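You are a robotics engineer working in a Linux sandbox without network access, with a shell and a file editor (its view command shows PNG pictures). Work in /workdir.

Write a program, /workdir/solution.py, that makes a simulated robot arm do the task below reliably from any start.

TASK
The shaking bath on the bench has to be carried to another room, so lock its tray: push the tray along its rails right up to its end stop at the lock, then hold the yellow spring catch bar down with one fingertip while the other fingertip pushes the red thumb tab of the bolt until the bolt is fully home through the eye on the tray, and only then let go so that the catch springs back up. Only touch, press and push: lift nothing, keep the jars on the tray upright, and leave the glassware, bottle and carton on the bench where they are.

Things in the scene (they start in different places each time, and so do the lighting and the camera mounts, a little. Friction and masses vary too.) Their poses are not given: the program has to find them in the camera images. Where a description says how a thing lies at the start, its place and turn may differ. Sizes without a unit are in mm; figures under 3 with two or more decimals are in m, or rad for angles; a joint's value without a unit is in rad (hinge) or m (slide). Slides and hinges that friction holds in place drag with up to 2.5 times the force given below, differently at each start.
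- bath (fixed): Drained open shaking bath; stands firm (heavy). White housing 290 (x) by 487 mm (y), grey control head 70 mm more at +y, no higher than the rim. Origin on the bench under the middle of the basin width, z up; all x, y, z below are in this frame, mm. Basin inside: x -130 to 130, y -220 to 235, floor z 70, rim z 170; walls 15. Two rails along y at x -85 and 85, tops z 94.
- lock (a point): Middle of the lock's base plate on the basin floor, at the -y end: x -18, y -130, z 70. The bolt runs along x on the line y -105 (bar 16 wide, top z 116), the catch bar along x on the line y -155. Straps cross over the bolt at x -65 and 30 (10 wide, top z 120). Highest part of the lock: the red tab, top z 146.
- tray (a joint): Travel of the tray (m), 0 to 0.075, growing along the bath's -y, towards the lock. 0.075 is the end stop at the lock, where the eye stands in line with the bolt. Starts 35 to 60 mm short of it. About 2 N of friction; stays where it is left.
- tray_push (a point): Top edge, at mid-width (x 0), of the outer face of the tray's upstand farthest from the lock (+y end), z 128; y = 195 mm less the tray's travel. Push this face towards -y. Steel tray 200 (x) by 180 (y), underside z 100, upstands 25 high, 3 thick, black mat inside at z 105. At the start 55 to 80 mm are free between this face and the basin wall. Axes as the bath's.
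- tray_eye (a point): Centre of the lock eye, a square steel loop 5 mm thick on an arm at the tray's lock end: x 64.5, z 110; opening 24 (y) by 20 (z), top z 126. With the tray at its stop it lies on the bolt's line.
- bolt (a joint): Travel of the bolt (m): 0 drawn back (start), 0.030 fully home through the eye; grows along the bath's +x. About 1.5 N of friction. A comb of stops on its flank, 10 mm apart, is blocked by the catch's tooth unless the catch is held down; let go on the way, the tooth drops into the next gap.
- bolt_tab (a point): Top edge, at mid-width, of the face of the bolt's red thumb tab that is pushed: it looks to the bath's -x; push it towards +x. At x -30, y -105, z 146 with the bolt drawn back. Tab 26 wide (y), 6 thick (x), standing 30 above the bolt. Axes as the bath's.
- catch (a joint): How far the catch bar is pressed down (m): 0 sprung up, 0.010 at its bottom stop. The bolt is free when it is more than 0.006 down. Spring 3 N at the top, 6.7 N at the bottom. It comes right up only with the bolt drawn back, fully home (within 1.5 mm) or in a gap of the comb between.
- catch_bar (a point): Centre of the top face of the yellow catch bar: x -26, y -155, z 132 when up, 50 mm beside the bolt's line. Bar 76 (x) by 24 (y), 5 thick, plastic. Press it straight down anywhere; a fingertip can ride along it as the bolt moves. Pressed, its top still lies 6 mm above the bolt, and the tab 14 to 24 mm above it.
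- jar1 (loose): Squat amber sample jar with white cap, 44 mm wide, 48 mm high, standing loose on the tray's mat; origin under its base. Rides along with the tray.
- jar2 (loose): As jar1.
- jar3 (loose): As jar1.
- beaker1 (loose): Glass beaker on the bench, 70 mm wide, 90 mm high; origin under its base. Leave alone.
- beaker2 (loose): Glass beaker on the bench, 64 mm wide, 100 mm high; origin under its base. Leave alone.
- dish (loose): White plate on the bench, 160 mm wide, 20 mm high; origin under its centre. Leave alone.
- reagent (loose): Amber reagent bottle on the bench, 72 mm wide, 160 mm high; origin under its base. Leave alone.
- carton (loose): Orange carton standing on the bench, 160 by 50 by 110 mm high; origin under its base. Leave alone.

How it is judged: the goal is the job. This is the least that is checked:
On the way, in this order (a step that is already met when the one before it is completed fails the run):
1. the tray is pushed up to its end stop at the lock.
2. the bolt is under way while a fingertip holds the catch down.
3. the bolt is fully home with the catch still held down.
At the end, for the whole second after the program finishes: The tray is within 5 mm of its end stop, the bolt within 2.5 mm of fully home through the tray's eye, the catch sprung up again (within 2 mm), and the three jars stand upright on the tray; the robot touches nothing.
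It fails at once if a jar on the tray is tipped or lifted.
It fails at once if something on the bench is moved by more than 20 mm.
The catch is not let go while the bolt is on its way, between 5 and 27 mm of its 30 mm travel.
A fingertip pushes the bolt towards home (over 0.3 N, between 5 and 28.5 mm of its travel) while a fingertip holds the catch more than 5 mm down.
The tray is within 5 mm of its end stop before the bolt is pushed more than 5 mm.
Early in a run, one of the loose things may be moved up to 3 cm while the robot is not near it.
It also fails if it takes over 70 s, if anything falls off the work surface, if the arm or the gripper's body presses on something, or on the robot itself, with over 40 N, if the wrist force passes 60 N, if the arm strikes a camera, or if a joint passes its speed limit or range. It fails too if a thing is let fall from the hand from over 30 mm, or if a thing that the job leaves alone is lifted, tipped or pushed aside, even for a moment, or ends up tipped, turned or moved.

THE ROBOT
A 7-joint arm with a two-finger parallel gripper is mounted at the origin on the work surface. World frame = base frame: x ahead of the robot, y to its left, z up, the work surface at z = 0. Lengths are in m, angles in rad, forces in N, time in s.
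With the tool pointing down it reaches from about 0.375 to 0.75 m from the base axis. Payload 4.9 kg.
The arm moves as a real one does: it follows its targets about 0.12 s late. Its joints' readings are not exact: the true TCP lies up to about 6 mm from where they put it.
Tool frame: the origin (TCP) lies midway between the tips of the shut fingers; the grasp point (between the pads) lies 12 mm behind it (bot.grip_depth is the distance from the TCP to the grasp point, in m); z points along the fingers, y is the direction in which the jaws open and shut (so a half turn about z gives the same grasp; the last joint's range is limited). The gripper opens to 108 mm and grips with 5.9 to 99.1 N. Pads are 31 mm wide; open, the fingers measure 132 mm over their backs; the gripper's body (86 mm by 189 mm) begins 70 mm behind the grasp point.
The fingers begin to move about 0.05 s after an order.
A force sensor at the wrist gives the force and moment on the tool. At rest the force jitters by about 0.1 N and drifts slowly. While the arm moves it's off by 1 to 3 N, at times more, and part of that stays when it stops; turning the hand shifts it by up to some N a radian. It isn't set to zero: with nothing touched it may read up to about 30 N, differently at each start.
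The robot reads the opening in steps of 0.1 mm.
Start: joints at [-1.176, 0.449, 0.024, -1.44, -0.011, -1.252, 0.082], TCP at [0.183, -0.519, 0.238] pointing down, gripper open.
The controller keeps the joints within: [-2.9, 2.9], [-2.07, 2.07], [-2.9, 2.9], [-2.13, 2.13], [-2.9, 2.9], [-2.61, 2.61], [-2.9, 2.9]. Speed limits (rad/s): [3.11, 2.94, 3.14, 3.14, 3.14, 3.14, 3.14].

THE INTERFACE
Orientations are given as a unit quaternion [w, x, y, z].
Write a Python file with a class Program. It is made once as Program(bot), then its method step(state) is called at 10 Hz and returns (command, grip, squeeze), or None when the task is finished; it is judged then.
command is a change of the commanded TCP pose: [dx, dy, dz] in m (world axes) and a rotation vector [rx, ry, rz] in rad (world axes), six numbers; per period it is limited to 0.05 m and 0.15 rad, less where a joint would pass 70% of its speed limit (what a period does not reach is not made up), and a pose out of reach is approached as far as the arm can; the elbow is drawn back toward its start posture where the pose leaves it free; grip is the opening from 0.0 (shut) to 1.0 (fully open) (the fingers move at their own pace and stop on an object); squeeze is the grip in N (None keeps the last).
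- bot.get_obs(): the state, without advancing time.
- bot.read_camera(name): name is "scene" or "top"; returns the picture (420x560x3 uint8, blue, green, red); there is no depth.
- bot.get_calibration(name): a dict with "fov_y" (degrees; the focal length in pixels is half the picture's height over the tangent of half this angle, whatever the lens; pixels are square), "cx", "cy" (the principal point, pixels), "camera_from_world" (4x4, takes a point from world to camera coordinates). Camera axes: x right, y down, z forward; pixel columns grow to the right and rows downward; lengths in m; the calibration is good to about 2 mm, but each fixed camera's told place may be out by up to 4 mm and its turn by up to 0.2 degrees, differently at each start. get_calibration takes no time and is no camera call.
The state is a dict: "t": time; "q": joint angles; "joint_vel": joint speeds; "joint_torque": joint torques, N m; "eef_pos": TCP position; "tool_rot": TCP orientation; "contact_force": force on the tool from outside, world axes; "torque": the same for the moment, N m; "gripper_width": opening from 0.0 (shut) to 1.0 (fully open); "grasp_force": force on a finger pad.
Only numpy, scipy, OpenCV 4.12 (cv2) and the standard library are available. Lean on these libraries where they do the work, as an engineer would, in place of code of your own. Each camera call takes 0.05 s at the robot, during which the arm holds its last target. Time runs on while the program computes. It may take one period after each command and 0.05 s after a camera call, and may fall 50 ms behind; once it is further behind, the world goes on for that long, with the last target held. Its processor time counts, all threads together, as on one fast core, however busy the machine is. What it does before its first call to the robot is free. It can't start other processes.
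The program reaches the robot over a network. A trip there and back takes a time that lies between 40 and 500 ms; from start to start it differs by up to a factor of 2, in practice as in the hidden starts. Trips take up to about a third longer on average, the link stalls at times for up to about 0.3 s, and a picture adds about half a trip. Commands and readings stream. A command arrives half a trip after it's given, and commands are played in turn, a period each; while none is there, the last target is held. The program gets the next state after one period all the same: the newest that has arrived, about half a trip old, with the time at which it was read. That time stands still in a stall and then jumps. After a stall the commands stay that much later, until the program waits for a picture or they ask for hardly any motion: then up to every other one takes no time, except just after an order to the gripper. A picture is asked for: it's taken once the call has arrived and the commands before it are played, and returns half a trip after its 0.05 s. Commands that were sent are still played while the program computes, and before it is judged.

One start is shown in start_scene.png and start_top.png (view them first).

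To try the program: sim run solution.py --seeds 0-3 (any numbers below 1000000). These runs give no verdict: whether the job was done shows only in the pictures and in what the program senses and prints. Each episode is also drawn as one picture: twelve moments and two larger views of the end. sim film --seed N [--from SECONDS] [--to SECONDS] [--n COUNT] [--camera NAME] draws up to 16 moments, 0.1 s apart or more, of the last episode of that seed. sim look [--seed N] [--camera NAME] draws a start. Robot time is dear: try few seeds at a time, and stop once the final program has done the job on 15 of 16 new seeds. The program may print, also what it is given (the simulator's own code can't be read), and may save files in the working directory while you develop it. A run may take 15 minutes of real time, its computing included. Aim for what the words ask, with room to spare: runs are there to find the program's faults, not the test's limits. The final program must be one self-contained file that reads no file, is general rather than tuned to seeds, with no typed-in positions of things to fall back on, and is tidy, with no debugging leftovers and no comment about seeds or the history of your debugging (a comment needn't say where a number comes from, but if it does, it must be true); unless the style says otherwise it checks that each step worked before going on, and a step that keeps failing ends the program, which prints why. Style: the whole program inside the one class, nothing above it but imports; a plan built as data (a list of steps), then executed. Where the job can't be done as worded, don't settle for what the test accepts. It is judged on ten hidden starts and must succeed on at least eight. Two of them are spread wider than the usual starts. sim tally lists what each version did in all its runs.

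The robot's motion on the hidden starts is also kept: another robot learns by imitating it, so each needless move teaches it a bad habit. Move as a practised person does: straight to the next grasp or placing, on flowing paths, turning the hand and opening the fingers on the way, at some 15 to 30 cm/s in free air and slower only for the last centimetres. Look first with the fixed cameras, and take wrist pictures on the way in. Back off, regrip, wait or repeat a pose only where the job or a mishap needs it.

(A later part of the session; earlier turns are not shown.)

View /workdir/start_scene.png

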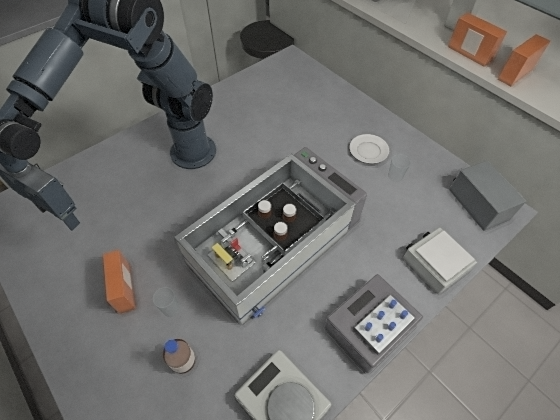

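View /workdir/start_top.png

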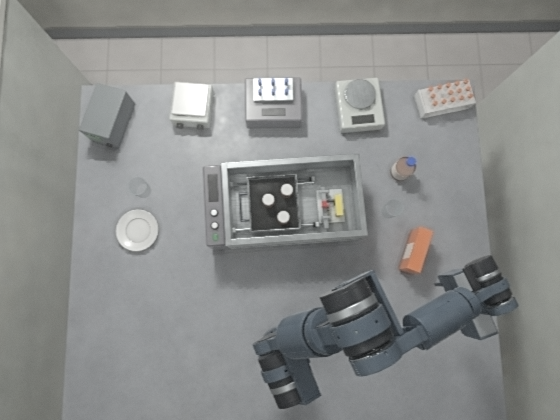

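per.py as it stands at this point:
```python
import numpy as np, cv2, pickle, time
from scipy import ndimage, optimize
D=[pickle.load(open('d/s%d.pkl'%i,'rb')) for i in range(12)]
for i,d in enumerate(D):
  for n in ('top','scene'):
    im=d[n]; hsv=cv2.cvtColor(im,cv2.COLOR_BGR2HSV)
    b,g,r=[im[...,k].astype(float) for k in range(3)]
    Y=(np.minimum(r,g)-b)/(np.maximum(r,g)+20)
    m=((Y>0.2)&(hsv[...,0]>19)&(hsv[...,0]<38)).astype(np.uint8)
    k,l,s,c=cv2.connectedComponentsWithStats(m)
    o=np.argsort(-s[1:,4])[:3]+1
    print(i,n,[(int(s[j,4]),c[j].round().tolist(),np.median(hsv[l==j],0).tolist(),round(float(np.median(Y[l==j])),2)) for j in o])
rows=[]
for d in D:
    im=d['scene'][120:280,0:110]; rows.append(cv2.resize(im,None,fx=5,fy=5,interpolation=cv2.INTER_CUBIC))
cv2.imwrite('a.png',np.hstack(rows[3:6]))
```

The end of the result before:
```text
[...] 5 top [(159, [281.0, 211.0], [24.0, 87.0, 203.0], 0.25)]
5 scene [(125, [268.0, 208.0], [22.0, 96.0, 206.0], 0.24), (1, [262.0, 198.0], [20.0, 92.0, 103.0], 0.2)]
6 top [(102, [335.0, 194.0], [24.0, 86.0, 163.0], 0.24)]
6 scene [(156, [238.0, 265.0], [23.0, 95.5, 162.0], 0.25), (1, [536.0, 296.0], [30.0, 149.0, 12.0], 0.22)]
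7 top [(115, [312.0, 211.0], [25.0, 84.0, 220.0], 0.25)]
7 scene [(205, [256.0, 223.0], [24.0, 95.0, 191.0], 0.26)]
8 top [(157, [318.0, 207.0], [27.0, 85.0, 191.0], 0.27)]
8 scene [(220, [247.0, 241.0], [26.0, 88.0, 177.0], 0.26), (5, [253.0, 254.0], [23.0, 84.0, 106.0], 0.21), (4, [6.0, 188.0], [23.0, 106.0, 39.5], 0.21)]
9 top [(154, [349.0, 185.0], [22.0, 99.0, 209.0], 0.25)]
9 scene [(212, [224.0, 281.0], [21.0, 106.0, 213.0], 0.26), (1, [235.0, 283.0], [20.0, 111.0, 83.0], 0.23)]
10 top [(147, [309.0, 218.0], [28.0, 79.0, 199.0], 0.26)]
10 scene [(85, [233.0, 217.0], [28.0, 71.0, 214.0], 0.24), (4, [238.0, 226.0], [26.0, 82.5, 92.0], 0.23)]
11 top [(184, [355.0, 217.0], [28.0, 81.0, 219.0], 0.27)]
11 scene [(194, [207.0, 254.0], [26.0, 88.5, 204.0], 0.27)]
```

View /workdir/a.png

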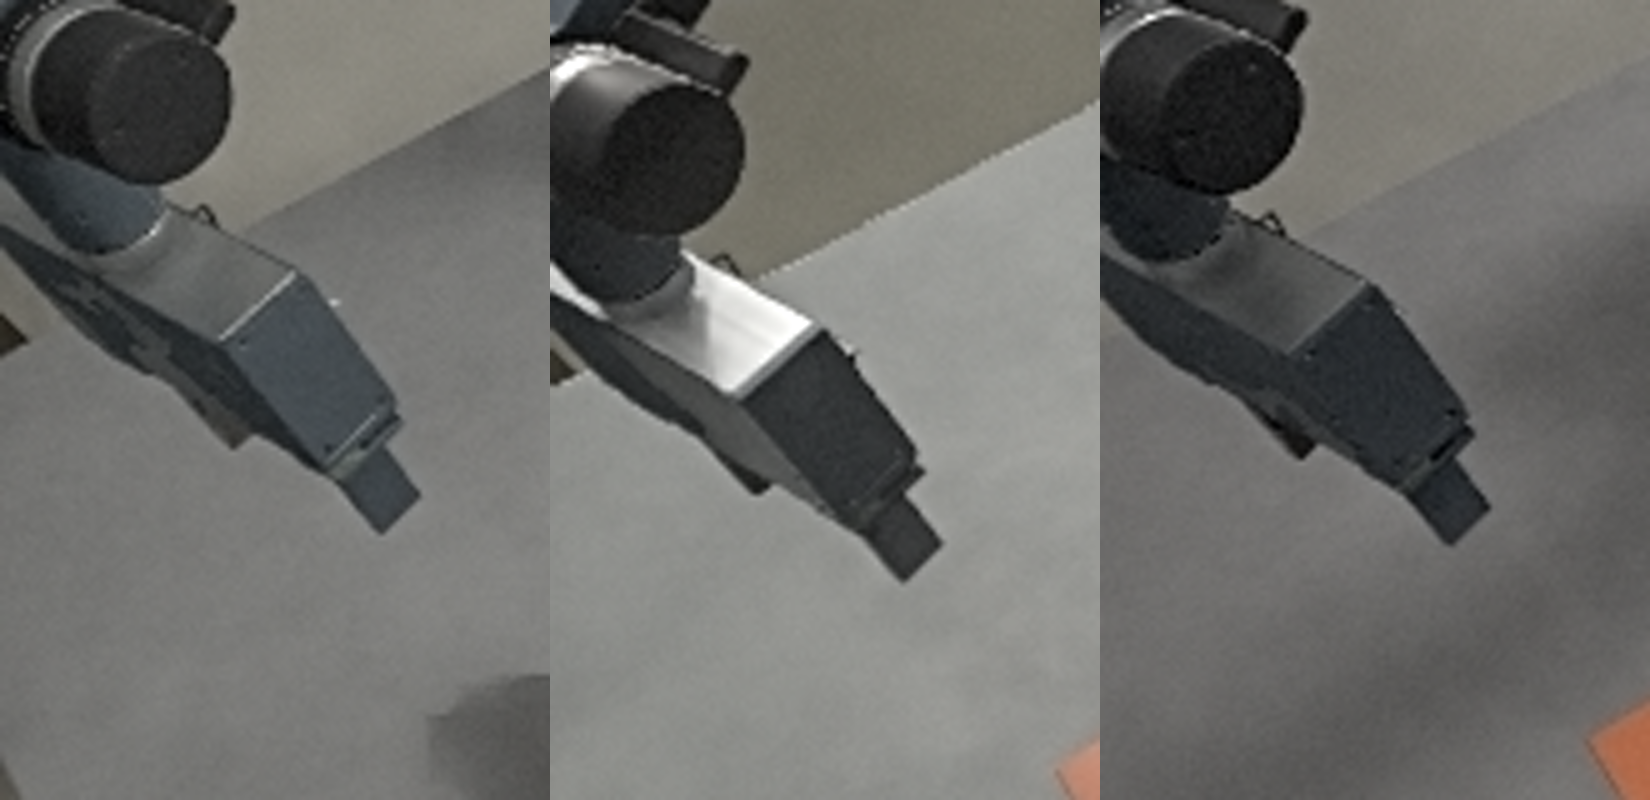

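```bash
cd /workdir; cat > per.py <<'E'
import numpy as np, cv2, pickle, time, glob
from scipy import ndimage, optimize
def world(pose,p):
    c,s=np.cos(pose[2]),np.sin(pose[2])
    return np.asarray(p,float)@np.array([[c,s,0],[-s,c,0],[0,0,1]])+[pose[0],pose[1],0]
def view(im,cal):
    f=im.shape[0]/2/np.tan(np.radians(cal['fov_y'])/2)
    K=np.array([[f,0,cal['cx']],[0,f,cal['cy']],[0,0,1]])
    return dict(im=im,P=K@np.asarray(cal['camera_from_world'])[:3],grey=cv2.GaussianBlur(np.log(cv2.cvtColor(im,cv2.COLOR_BGR2GRAY).astype(np.float32)+20),(0,0),0.6))
def proj(v,p):
    h=p@v['P'][:,:3].T+v['P'][:,3]; return h[...,:2]/h[...,2:]
def back(v,uv,z):
    P=v['P'];h=np.linalg.solve(np.c_[P[:,:2],P[:,2]*z+P[:,3]],[*uv,1]);return h[:2]/h[2]
def samp(v,p,key='grey'):
    uv=proj(v,p);return ndimage.map_coordinates(v[key],[uv[...,1],uv[...,0]],order=1,mode='nearest')
def yellow(v):
    hsv=cv2.cvtColor(v['im'],cv2.COLOR_BGR2HSV)
    m=cv2.inRange(hsv,(17,55,90),(38,255,255))
    k,l,s,c=cv2.connectedComponentsWithStats(m)
    return [(s[j,4],back(v,c[j],.132)) for j in range(1,k) if 40<s[j,4]<600]
def edges():
    P=[];N=[]
    for hx,y0,y1 in((.13,-.22,.235),(.145,-.235,.25)):
        c=np.array([[-hx,y0,.17],[hx,y0,.17],[hx,y1,.17],[-hx,y1,.17]])
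        for a,b in zip(c,np.roll(c,-1,0)):
            P.append(np.linspace(a,b,64)[2:-2].reshape(4,15,3)); n=np.cross(b-a,[0,0,1]);N.append(np.tile(n/np.linalg.norm(n),(4,15,1)))
    return np.concatenate(P),np.concatenate(N)
EP,EN=edges()
def score(v,pose):
    g=samp(v,world(pose,EP+.0025*EN))-samp(v,world(pose,EP-.0025*EN))
    return np.sqrt(np.abs(g.mean(1))+.01).mean()
def frombar(bar,yaw):
    return np.r_[bar-world((0,0,yaw),[-.026,-.155,0])[:2],yaw]
if __name__=='__main__':
  out=[]
  for i in range(12):
    d=pickle.load(open('d/s%d.pkl'%i,'rb'));t=time.process_time()
    V=[view(d[n],d[n+'_cal']) for n in('top','scene')]
    Y=[yellow(v) for v in V]
    a,b=min(((a[1],b[1]) for a in Y[0] for b in Y[1]),key=lambda p:np.linalg.norm(p[0]-p[1]))
    mat=np.array([(x,y,.105) for x in np.linspace(-.09,.09,10) for y in np.linspace(.01,.145,8)])
    yaws=np.radians(np.arange(-180,180,3))
    y0=min(yaws,key=lambda y:samp(V[0],world(frombar(a,y),mat)).mean())
    y1=max(y0+np.radians(np.arange(-10,10,.5)),key=lambda y:sum(score(v,frombar(c,y)) for v,c in zip(V,(a,b))))
    R=[];tiles=[]
    for v,c in zip(V,(a,b)):
        p0=frombar(c,y1)
        r=optimize.minimize(lambda p:-score(v,p),p0,method='Nelder-Mead',options=dict(initial_simplex=p0+np.r_[np.zeros((1,3)),np.diag([.003,.003,.01])],xatol=2e-4,fatol=1e-3))
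        p=r.x;R.append(p)
        ys=np.arange(.14,.205,.001);xs=np.linspace(-.085,.085,35)
        g=np.array([[(x,y,.128) for x in xs] for y in ys])
        prof=np.median(samp(v,world(p,g)),axis=1)
        face=ys[np.argmax(np.gradient(prof))]
        print(i,np.round(p[:2]*1000,1),round(np.degrees(p[2]),2),'sc',round(-r.fun,2),'bar-fit',np.round((c-world(p,[-.026,-.155,0])[:2])*1000,1),'face',round(face,3),np.degrees([y0,y1]).round(1))
        X,Yy=np.meshgrid(np.arange(.16,-.16,-.001),np.arange(.27,-.25,-.001),indexing='ij')
        uv=proj(v,world(p,np.stack([X,Yy,X*0+.13],-1))).astype(np.float32)
        T=cv2.remap(v['im'],uv[...,0],uv[...,1],cv2.INTER_CUBIC)
        f=lambda x,y:(int(round(270-y*1000)),int(round(160-x*1000)))
        cv2.rectangle(T,f(-.064,-.167),f(.012,-.143),(255,0,0));cv2.line(T,f(-.1,face),f(.1,face),(0,255,0));tiles.append(T)
    print('   diff',np.round((R[0]-R[1])*[1000,1000,57.3],2),time.process_time()-t)
    out.append(np.hstack(tiles))
  cv2.imwrite('a.png',np.vstack([np.hstack(out[k:k+2]) for k in range(0,12,2)]))
E
python3 per.py
```

View /workdir/a.png

```text
0 [611.4  -2.8] 17.76 sc 0.39 bar-fit [-10.1   2.4] face 0.166 [21. 18.]
0 [614.1  -9.9] 17.81 sc 0.49 bar-fit [ 3.1 -1.9] face 0.166 [21. 18.]
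   diff [-2.65  7.14 -0.04] 0.137778996
1 [502.1  -6.6] -19.53 sc 0.38 bar-fit [-5.4  3.9] face 0.152 [-21.  -19.5]
1 [490.5  -1.8] -19.47 sc 0.49 bar-fit [ 0.2 -2.9] face 0.155 [-21.  -19.5]
   diff [11.59 -4.8  -0.06] 0.10270330200000011
2 [526.4  63. ] -16.38 sc 0.35 bar-fit [-3.6  3.3] face 0.158 [-18.  -17.5]
2 [537.6  64.4] -16.35 sc 0.34 bar-fit [-6.1 -3.4] face 0.177 [-18.  -17.5]
   diff [-11.21  -1.35  -0.03] 0.10271820600000003
3 [ 503.5 -128.7] 5.46 sc 0.34 bar-fit [-0.4  1.9] face 0.17 [3.  5.5]
3 [ 510. -127.] 3.38 sc 0.39 bar-fit [10.5 -2. ] face 0.172 [3.  5.5]
   diff [-6.47 -1.67  2.09] 0.10230101400000002
4 [593.9  77.9] -16.91 sc 0.34 bar-fit [-6.7  1.3] face 0.19 [-18. -17.]
4 [589.8  80.5] -16.79 sc 0.35 bar-fit [ 1.9 -1.3] face 0.161 [-18. -17.]
   diff [ 4.07 -2.58 -0.12] 0.1021551249999999
5 [551.9 153.7] -9.15 sc 0.38 bar-fit [-4.5  1.2] face 0.169 [-6.  -8.5]
5 [549.7 155. ] -8.57 sc 0.51 bar-fit [-0.7 -3. ] face 0.171 [-6.  -8.5]
   diff [ 2.11 -1.27 -0.58] 0.11975345100000001
6 [606.2 -39.6] -4.78 sc 0.3 bar-fit [ 8.1 -0.4] face 0.148 [-6. -4.]
6 [621.3 -39.2] -5.11 sc 0.42 bar-fit [ 5.3 -2. ] face 0.179 [-6. -4.]
   diff [-15.1   -0.41   0.33] 0.11113184599999992
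7 [567.8  65.2] -10.66 sc 0.42 bar-fit [-4.  0.] face 0.161 [-12.  -11.5]
7 [565.7  68.2] -11.24 sc 0.39 bar-fit [11.3 -5.8] face 0.168 [-12.  -11.5]
   diff [ 2.07 -3.01  0.57] 0.12341838400000027
8 [526.9  24.9] 11.57 sc 0.36 bar-fit [-6.4 -0.9] face 0.148 [ 9. 10.]
8 [546.7  27.3] 11.07 sc 0.28 bar-fit [-6.9 -9.2] face 0.149 [ 9. 10.]
   diff [-19.77  -2.38   0.5 ] 0.1253638829999999
9 [608.3 -87.2] 10.8 sc 0.34 bar-fit [-8.4  4.4] face 0.154 [ 9.  13.5]
9 [599.6 -83.5] 11.25 sc 0.45 bar-fit [10.1 -5.4] face 0.155 [ 9.  13.5]
   diff [ 8.66 -3.64 -0.45] 0.16460670000000022
10 [527.3  41.2] -13.14 sc 0.35 bar-fit [-1.5  2.5] face 0.161 [-15. -13.]
10 [534.8  45.1] -14.22 sc 0.48 bar-fit [ 4.8 -4.9] face 0.162 [-15. -13.]
   diff [-7.51 -3.82  1.08] 0.10167803300000022
11 [ 564.8 -106.3] -18.68 sc 0.36 bar-fit [-9.4  2.1] face 0.166 [-21. -19.]
11 [ 564.1 -106.7] -18.87 sc 0.42 bar-fit [-0.4 -2.6] face 0.161 [-21. -19.]
   diff [0.69 0.41 0.19] 0.1334811039999999
```

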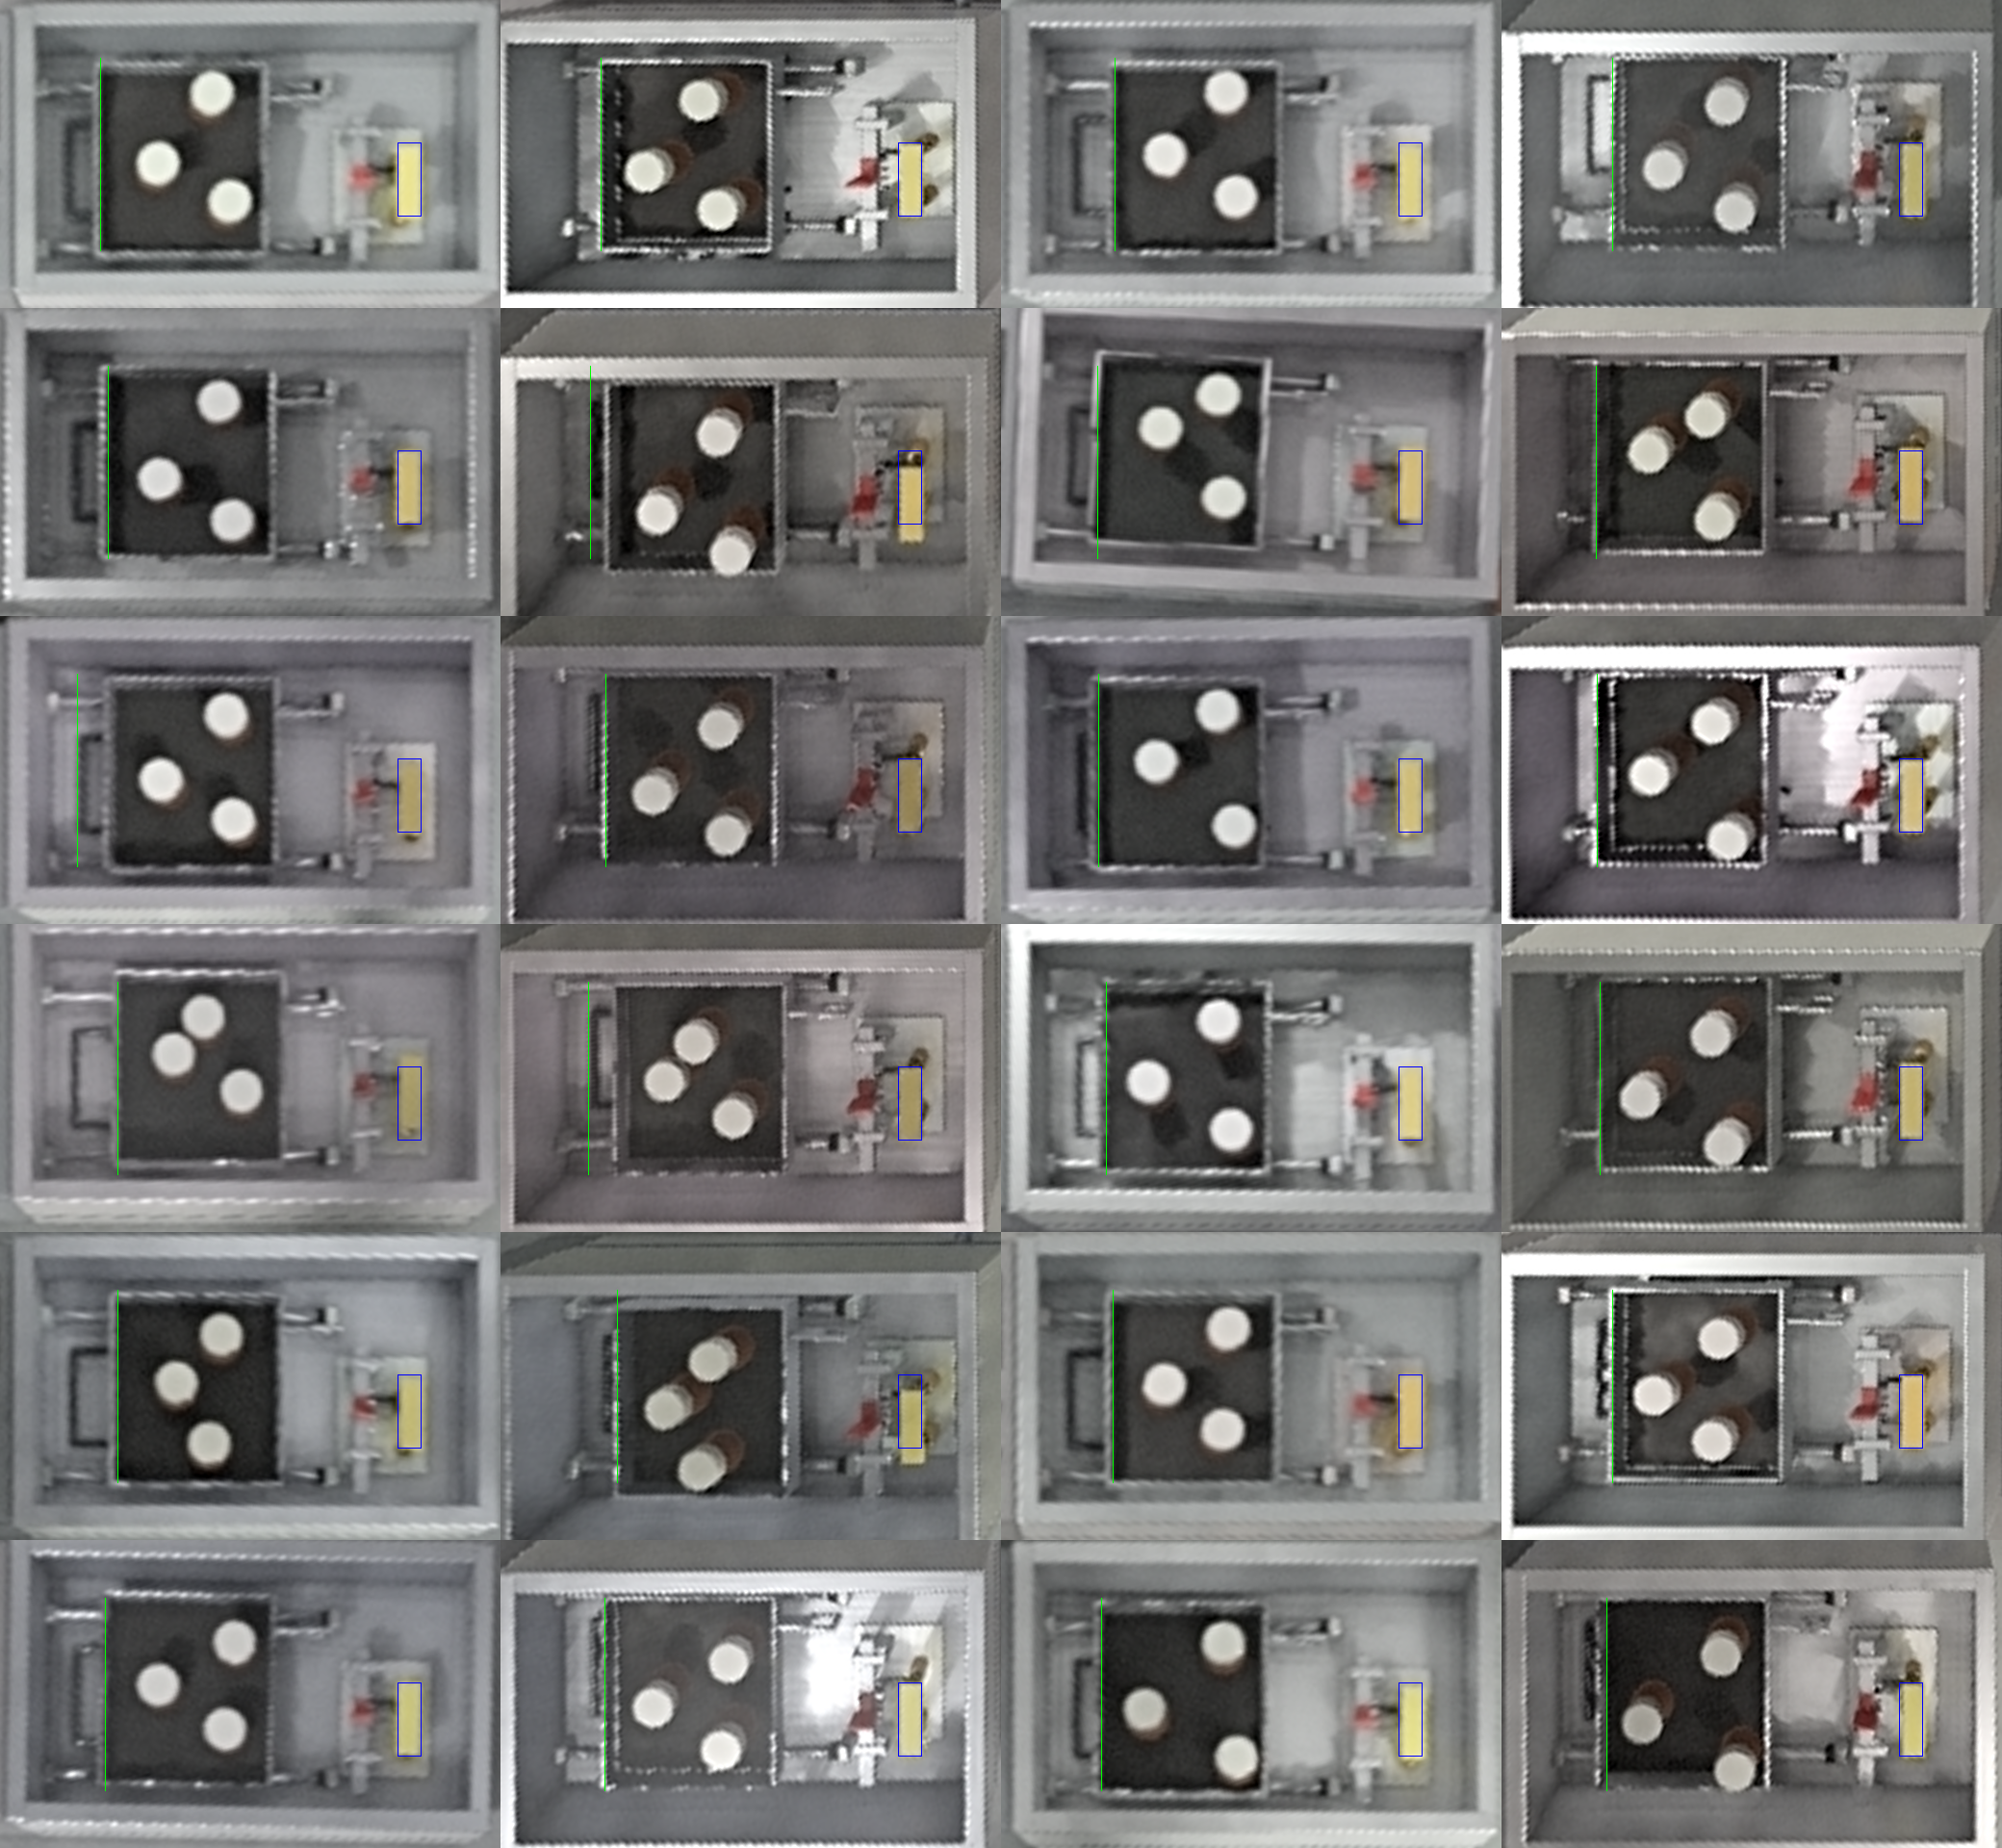

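```bash
cd /workdir; cat > per2.py <<'E'
from per import *
def outline(x0,x1,y0,y1,z,pieces):
    c=np.array([[x0,y0,z],[x1,y0,z],[x1,y1,z],[x0,y1,z]]);P=[];N=[]
    for a,b in zip(c,np.roll(c,-1,0)):
        P.append((a+np.linspace(.08,.92,12*pieces)[:,None]*(b-a)).reshape(pieces,12,3)); n=np.cross(b-a,[0,0,1]);N.append(np.tile(n/np.linalg.norm(n),(pieces,12,1)))
    return np.concatenate([np.concatenate(P)[None]+k*.0025*np.concatenate(N)[None] for k in(-1,1)])
RIM=np.concatenate([outline(-.13,.13,-.22,.235,.17,4),outline(-.145,.145,-.235,.25,.17,4)],1)
BAR=outline(-.064,.012,-.167,-.143,.132,1)
TRAY=outline(-.097,.097,-.177,-.003,.128,1)
def step(v,key,pose,O):
    s=samp(v,world(pose,O),key);return (s[0]-s[1]).mean(-1)
def score(v,p):
    return np.sqrt(np.abs(step(v,'grey',p,RIM))+.01).mean()+.6*step(v,'yel',p,BAR).mean()
out=[]
for i in range(12):
    d=pickle.load(open('d/s%d.pkl'%i,'rb'));t=time.process_time()
    V=[view(d[n],d[n+'_cal']) for n in('top','scene')]
    for v in V:
        b,g,r=cv2.split(v['im'].astype(np.float32));v['yel']=np.clip(np.minimum(r,g)-b,0,None)/60
    Y=[yellow(v) for v in V]
    a,b=min(((a[1],b[1]) for a in Y[0] for b in Y[1]),key=lambda p:np.linalg.norm(p[0]-p[1]))
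    mat=np.array([(x,y,.105) for x in np.linspace(-.09,.09,10) for y in np.linspace(.01,.145,8)])
    yaws=np.radians(np.arange(-180,180,3))
    y0=min(yaws,key=lambda y:samp(V[0],world(frombar(a,y),mat)).mean())
    y1=max(y0+np.radians(np.arange(-8,8,.5)),key=lambda y:sum(score(v,frombar(c,y)) for v,c in zip(V,(a,b))))
    R=[];tiles=[]
    for v,c in zip(V,(a,b)):
        c=max((c+[dx,dy] for dx in np.arange(-.012,.0121,.002) for dy in np.arange(-.012,.0121,.002)),key=lambda c:step(v,'yel',frombar(c,y1),BAR).mean())
        y2=max(y0+np.radians(np.arange(-8,8,.5)),key=lambda y:score(v,frombar(c,y)))
        p0=np.r_[c,y2]
        r=optimize.minimize(lambda p:-score(v,frombar(p[:2],p[2])),p0,method='Nelder-Mead',options=dict(initial_simplex=p0+np.r_[np.zeros((1,3)),np.diag([.002,.002,.01])],xatol=2e-4,fatol=1e-3))
        p=frombar(r.x[:2],r.x[2]);R.append(r.x)
        ys=np.arange(.145,.19,.001)
        face=min(ys,key=lambda y:step(v,'grey',p,TRAY+[0,y,0]).mean())
        print(i,np.round(r.x[:2]*1000,1),round(np.degrees(p[2]),2),'sc',round(-r.fun,2),step(v,'yel',p,BAR).round(2),'bar-fit',np.round((c-r.x[:2])*1000,1),'face',round(face,3),np.degrees([y0,y1]).round(1))
        X,Yy=np.meshgrid(np.arange(.16,-.16,-.001),np.arange(.27,-.25,-.001),indexing='ij')
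        uv=proj(v,world(p,np.stack([X,Yy,X*0+.13],-1))).astype(np.float32)
        T=cv2.remap(v['im'],uv[...,0],uv[...,1],cv2.INTER_CUBIC)
        f=lambda x,y:(int(round(270-y*1000)),int(round(160-x*1000)))
        cv2.rectangle(T,f(-.064,-.167),f(.012,-.143),(255,0,0));cv2.rectangle(T,f(-.1,face),f(.1,face-.18),(0,255,0));tiles.append(T)
    print('   diff',np.round((R[0]-R[1])*[1000,1000,57.3],2),time.process_time()-t)
    out.append(np.hstack(tiles))
cv2.imwrite('a.png',np.vstack([np.hstack(out[k:k+2]) for k in range(0,12,2)]))
E
python3 per2.py
```

View /workdir/a.png

```text
0 [ 632.4 -158.5] 17.43 sc 0.57 [0.37 0.32 0.28 0.25] bar-fit [-2.5  0.6] face 0.17 [21. 18.]
0 [ 637.  -165.8] 17.92 sc 0.69 [0.32 0.32 0.35 0.32] bar-fit [ 0.8 -1.5] face 0.171 [21. 18.]
   diff [-4.61  7.31 -0.5 ] 0.1923873570000001
1 [ 423.9 -143.1] -19.92 sc 0.55 [0.34 0.27 0.32 0.24] bar-fit [-1.6  1. ] face 0.16 [-21. -20.]
1 [ 414.3 -139.7] -19.47 sc 0.64 [0.29 0.19 0.29 0.22] bar-fit [-1.7 -2.5] face 0.159 [-21. -20.]
   diff [ 9.67 -3.41 -0.45] 0.17174790699999987
2 [457.7 -77.8] -16.43 sc 0.5 [0.3  0.25 0.29 0.23] bar-fit [0.4 0.8] face 0.165 [-18.  -17.5]
2 [453.8 -73.3] -16.36 sc 0.52 [0.32 0.24 0.34 0.24] bar-fit [-0.9 -1.1] face 0.163 [-18.  -17.5]
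   diff [ 3.93 -4.5  -0.07] 0.148592512
3 [ 494.9 -284.5] 3.32 sc 0.53 [0.3  0.26 0.26 0.24] bar-fit [ 1.1 -1. ] face 0.175 [3.  5.5]
3 [ 494.4 -283.4] 3.64 sc 0.55 [0.31 0.21 0.34 0.25] bar-fit [3.3 0.2] face 0.177 [3.  5.5]
   diff [ 0.51 -1.07 -0.32] 0.1419102270000001
4 [522.8 -62.9] -16.93 sc 0.47 [0.25 0.19 0.25 0.17] bar-fit [-3.6 -0.6] face 0.163 [-18.  -16.5]
4 [520.4 -60.6] -16.78 sc 0.47 [0.22 0.15 0.24 0.18] bar-fit [ 1.6 -1.1] face 0.165 [-18.  -16.5]
   diff [ 2.37 -2.27 -0.14] 0.15302256300000017
5 [500.5   5.3] -9.39 sc 0.54 [0.28 0.26 0.3  0.23] bar-fit [-1.4  0.7] face 0.175 [-6. -9.]
5 [501.4   5. ] -8.46 sc 0.65 [0.24 0.2  0.27 0.23] bar-fit [ 0.8 -2.5] face 0.177 [-6. -9.]
   diff [-0.96  0.23 -0.93] 0.15098200200000012
6 [ 581.  -193.3] -5.07 sc 0.49 [0.24 0.19 0.22 0.13] bar-fit [-3.6 -1. ] face 0.153 [-6. -4.]
6 [ 581.6 -191.3] -5.15 sc 0.55 [0.24 0.2  0.26 0.21] bar-fit [-0.7  0.2] face 0.155 [-6. -4.]
   diff [-0.53 -1.99  0.08] 0.14875828999999996
7 [512.9 -82.2] -10.86 sc 0.59 [0.31 0.26 0.32 0.24] bar-fit [ 0.6 -0.1] face 0.174 [-12.  -11.5]
7 [510.8 -79.2] -11.1 sc 0.54 [0.28 0.2  0.31 0.22] bar-fit [ 2.5 -1.3] face 0.172 [-12.  -11.5]
   diff [ 2.11 -3.01  0.24] 0.1489395120000001
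8 [ 531.6 -132.7] 11.49 sc 0.52 [0.31 0.27 0.26 0.22] bar-fit [-1.5 -2.3] face 0.154 [ 9. 10.]
8 [ 536.5 -135.3] 12.07 sc 0.46 [0.27 0.27 0.33 0.29] bar-fit [-0.4  0.2] face 0.157 [ 9. 10.]
   diff [-4.87  2.52 -0.58] 0.1473515569999999
9 [ 611.1 -244.5] 10.64 sc 0.48 [0.29 0.24 0.24 0.23] bar-fit [ 0.3 -1.3] face 0.159 [ 9.  13.5]
9 [ 605.4 -243.6] 11.33 sc 0.64 [0.31 0.28 0.37 0.31] bar-fit [ 1.  -0.5] face 0.163 [ 9.  13.5]
   diff [ 5.7  -0.95 -0.69] 0.1409650280000001
10 [ 469.4 -103.8] -14.51 sc 0.58 [0.34 0.27 0.31 0.22] bar-fit [-2.1  0.5] face 0.167 [-15. -13.]
10 [471.9 -99.1] -13.9 sc 0.63 [0.29 0.21 0.29 0.22] bar-fit [ 0.4 -0.6] face 0.166 [-15. -13.]
   diff [-2.48 -4.67 -0.61] 0.15241328799999998
11 [ 488.6 -244.7] -18.93 sc 0.53 [0.34 0.27 0.32 0.22] bar-fit [-3.5 -0. ] face 0.172 [-21. -19.]
11 [ 488.5 -247.4] -18.73 sc 0.61 [0.38 0.25 0.38 0.3 ] bar-fit [ 0.3 -0.1] face 0.176 [-21. -19.]
   diff [ 0.05  2.74 -0.2 ] 0.15678028699999969
```

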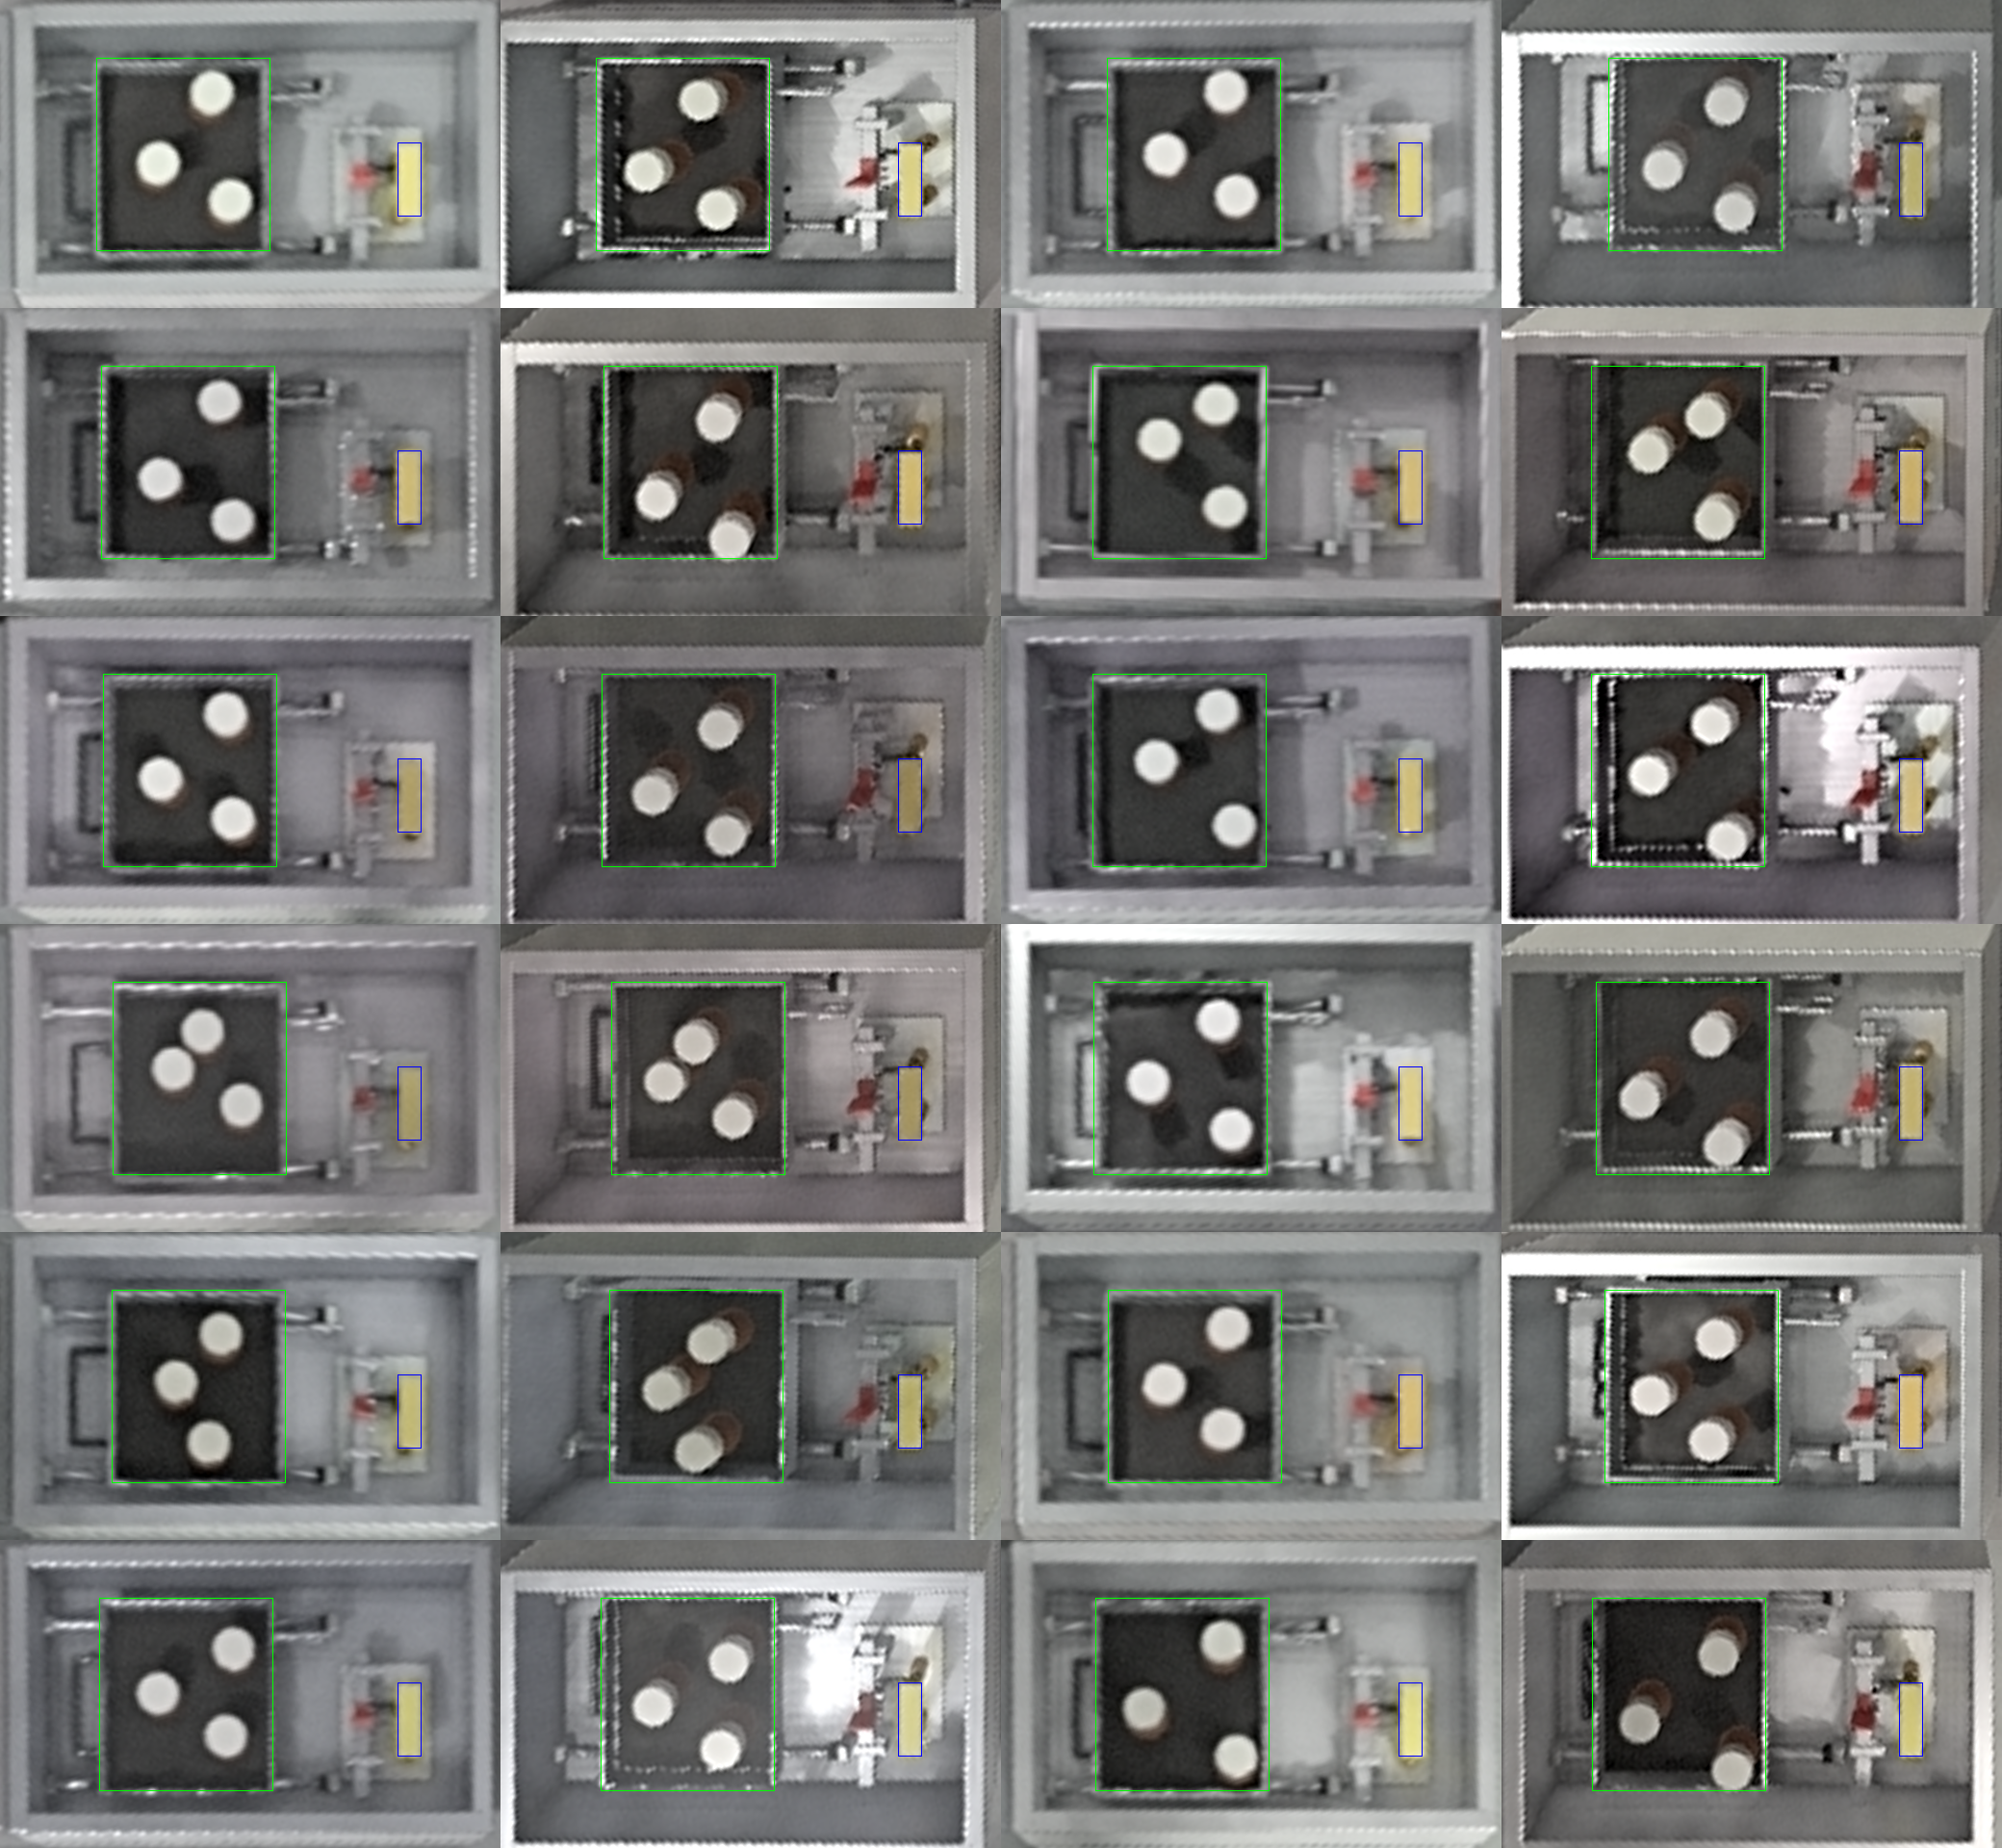

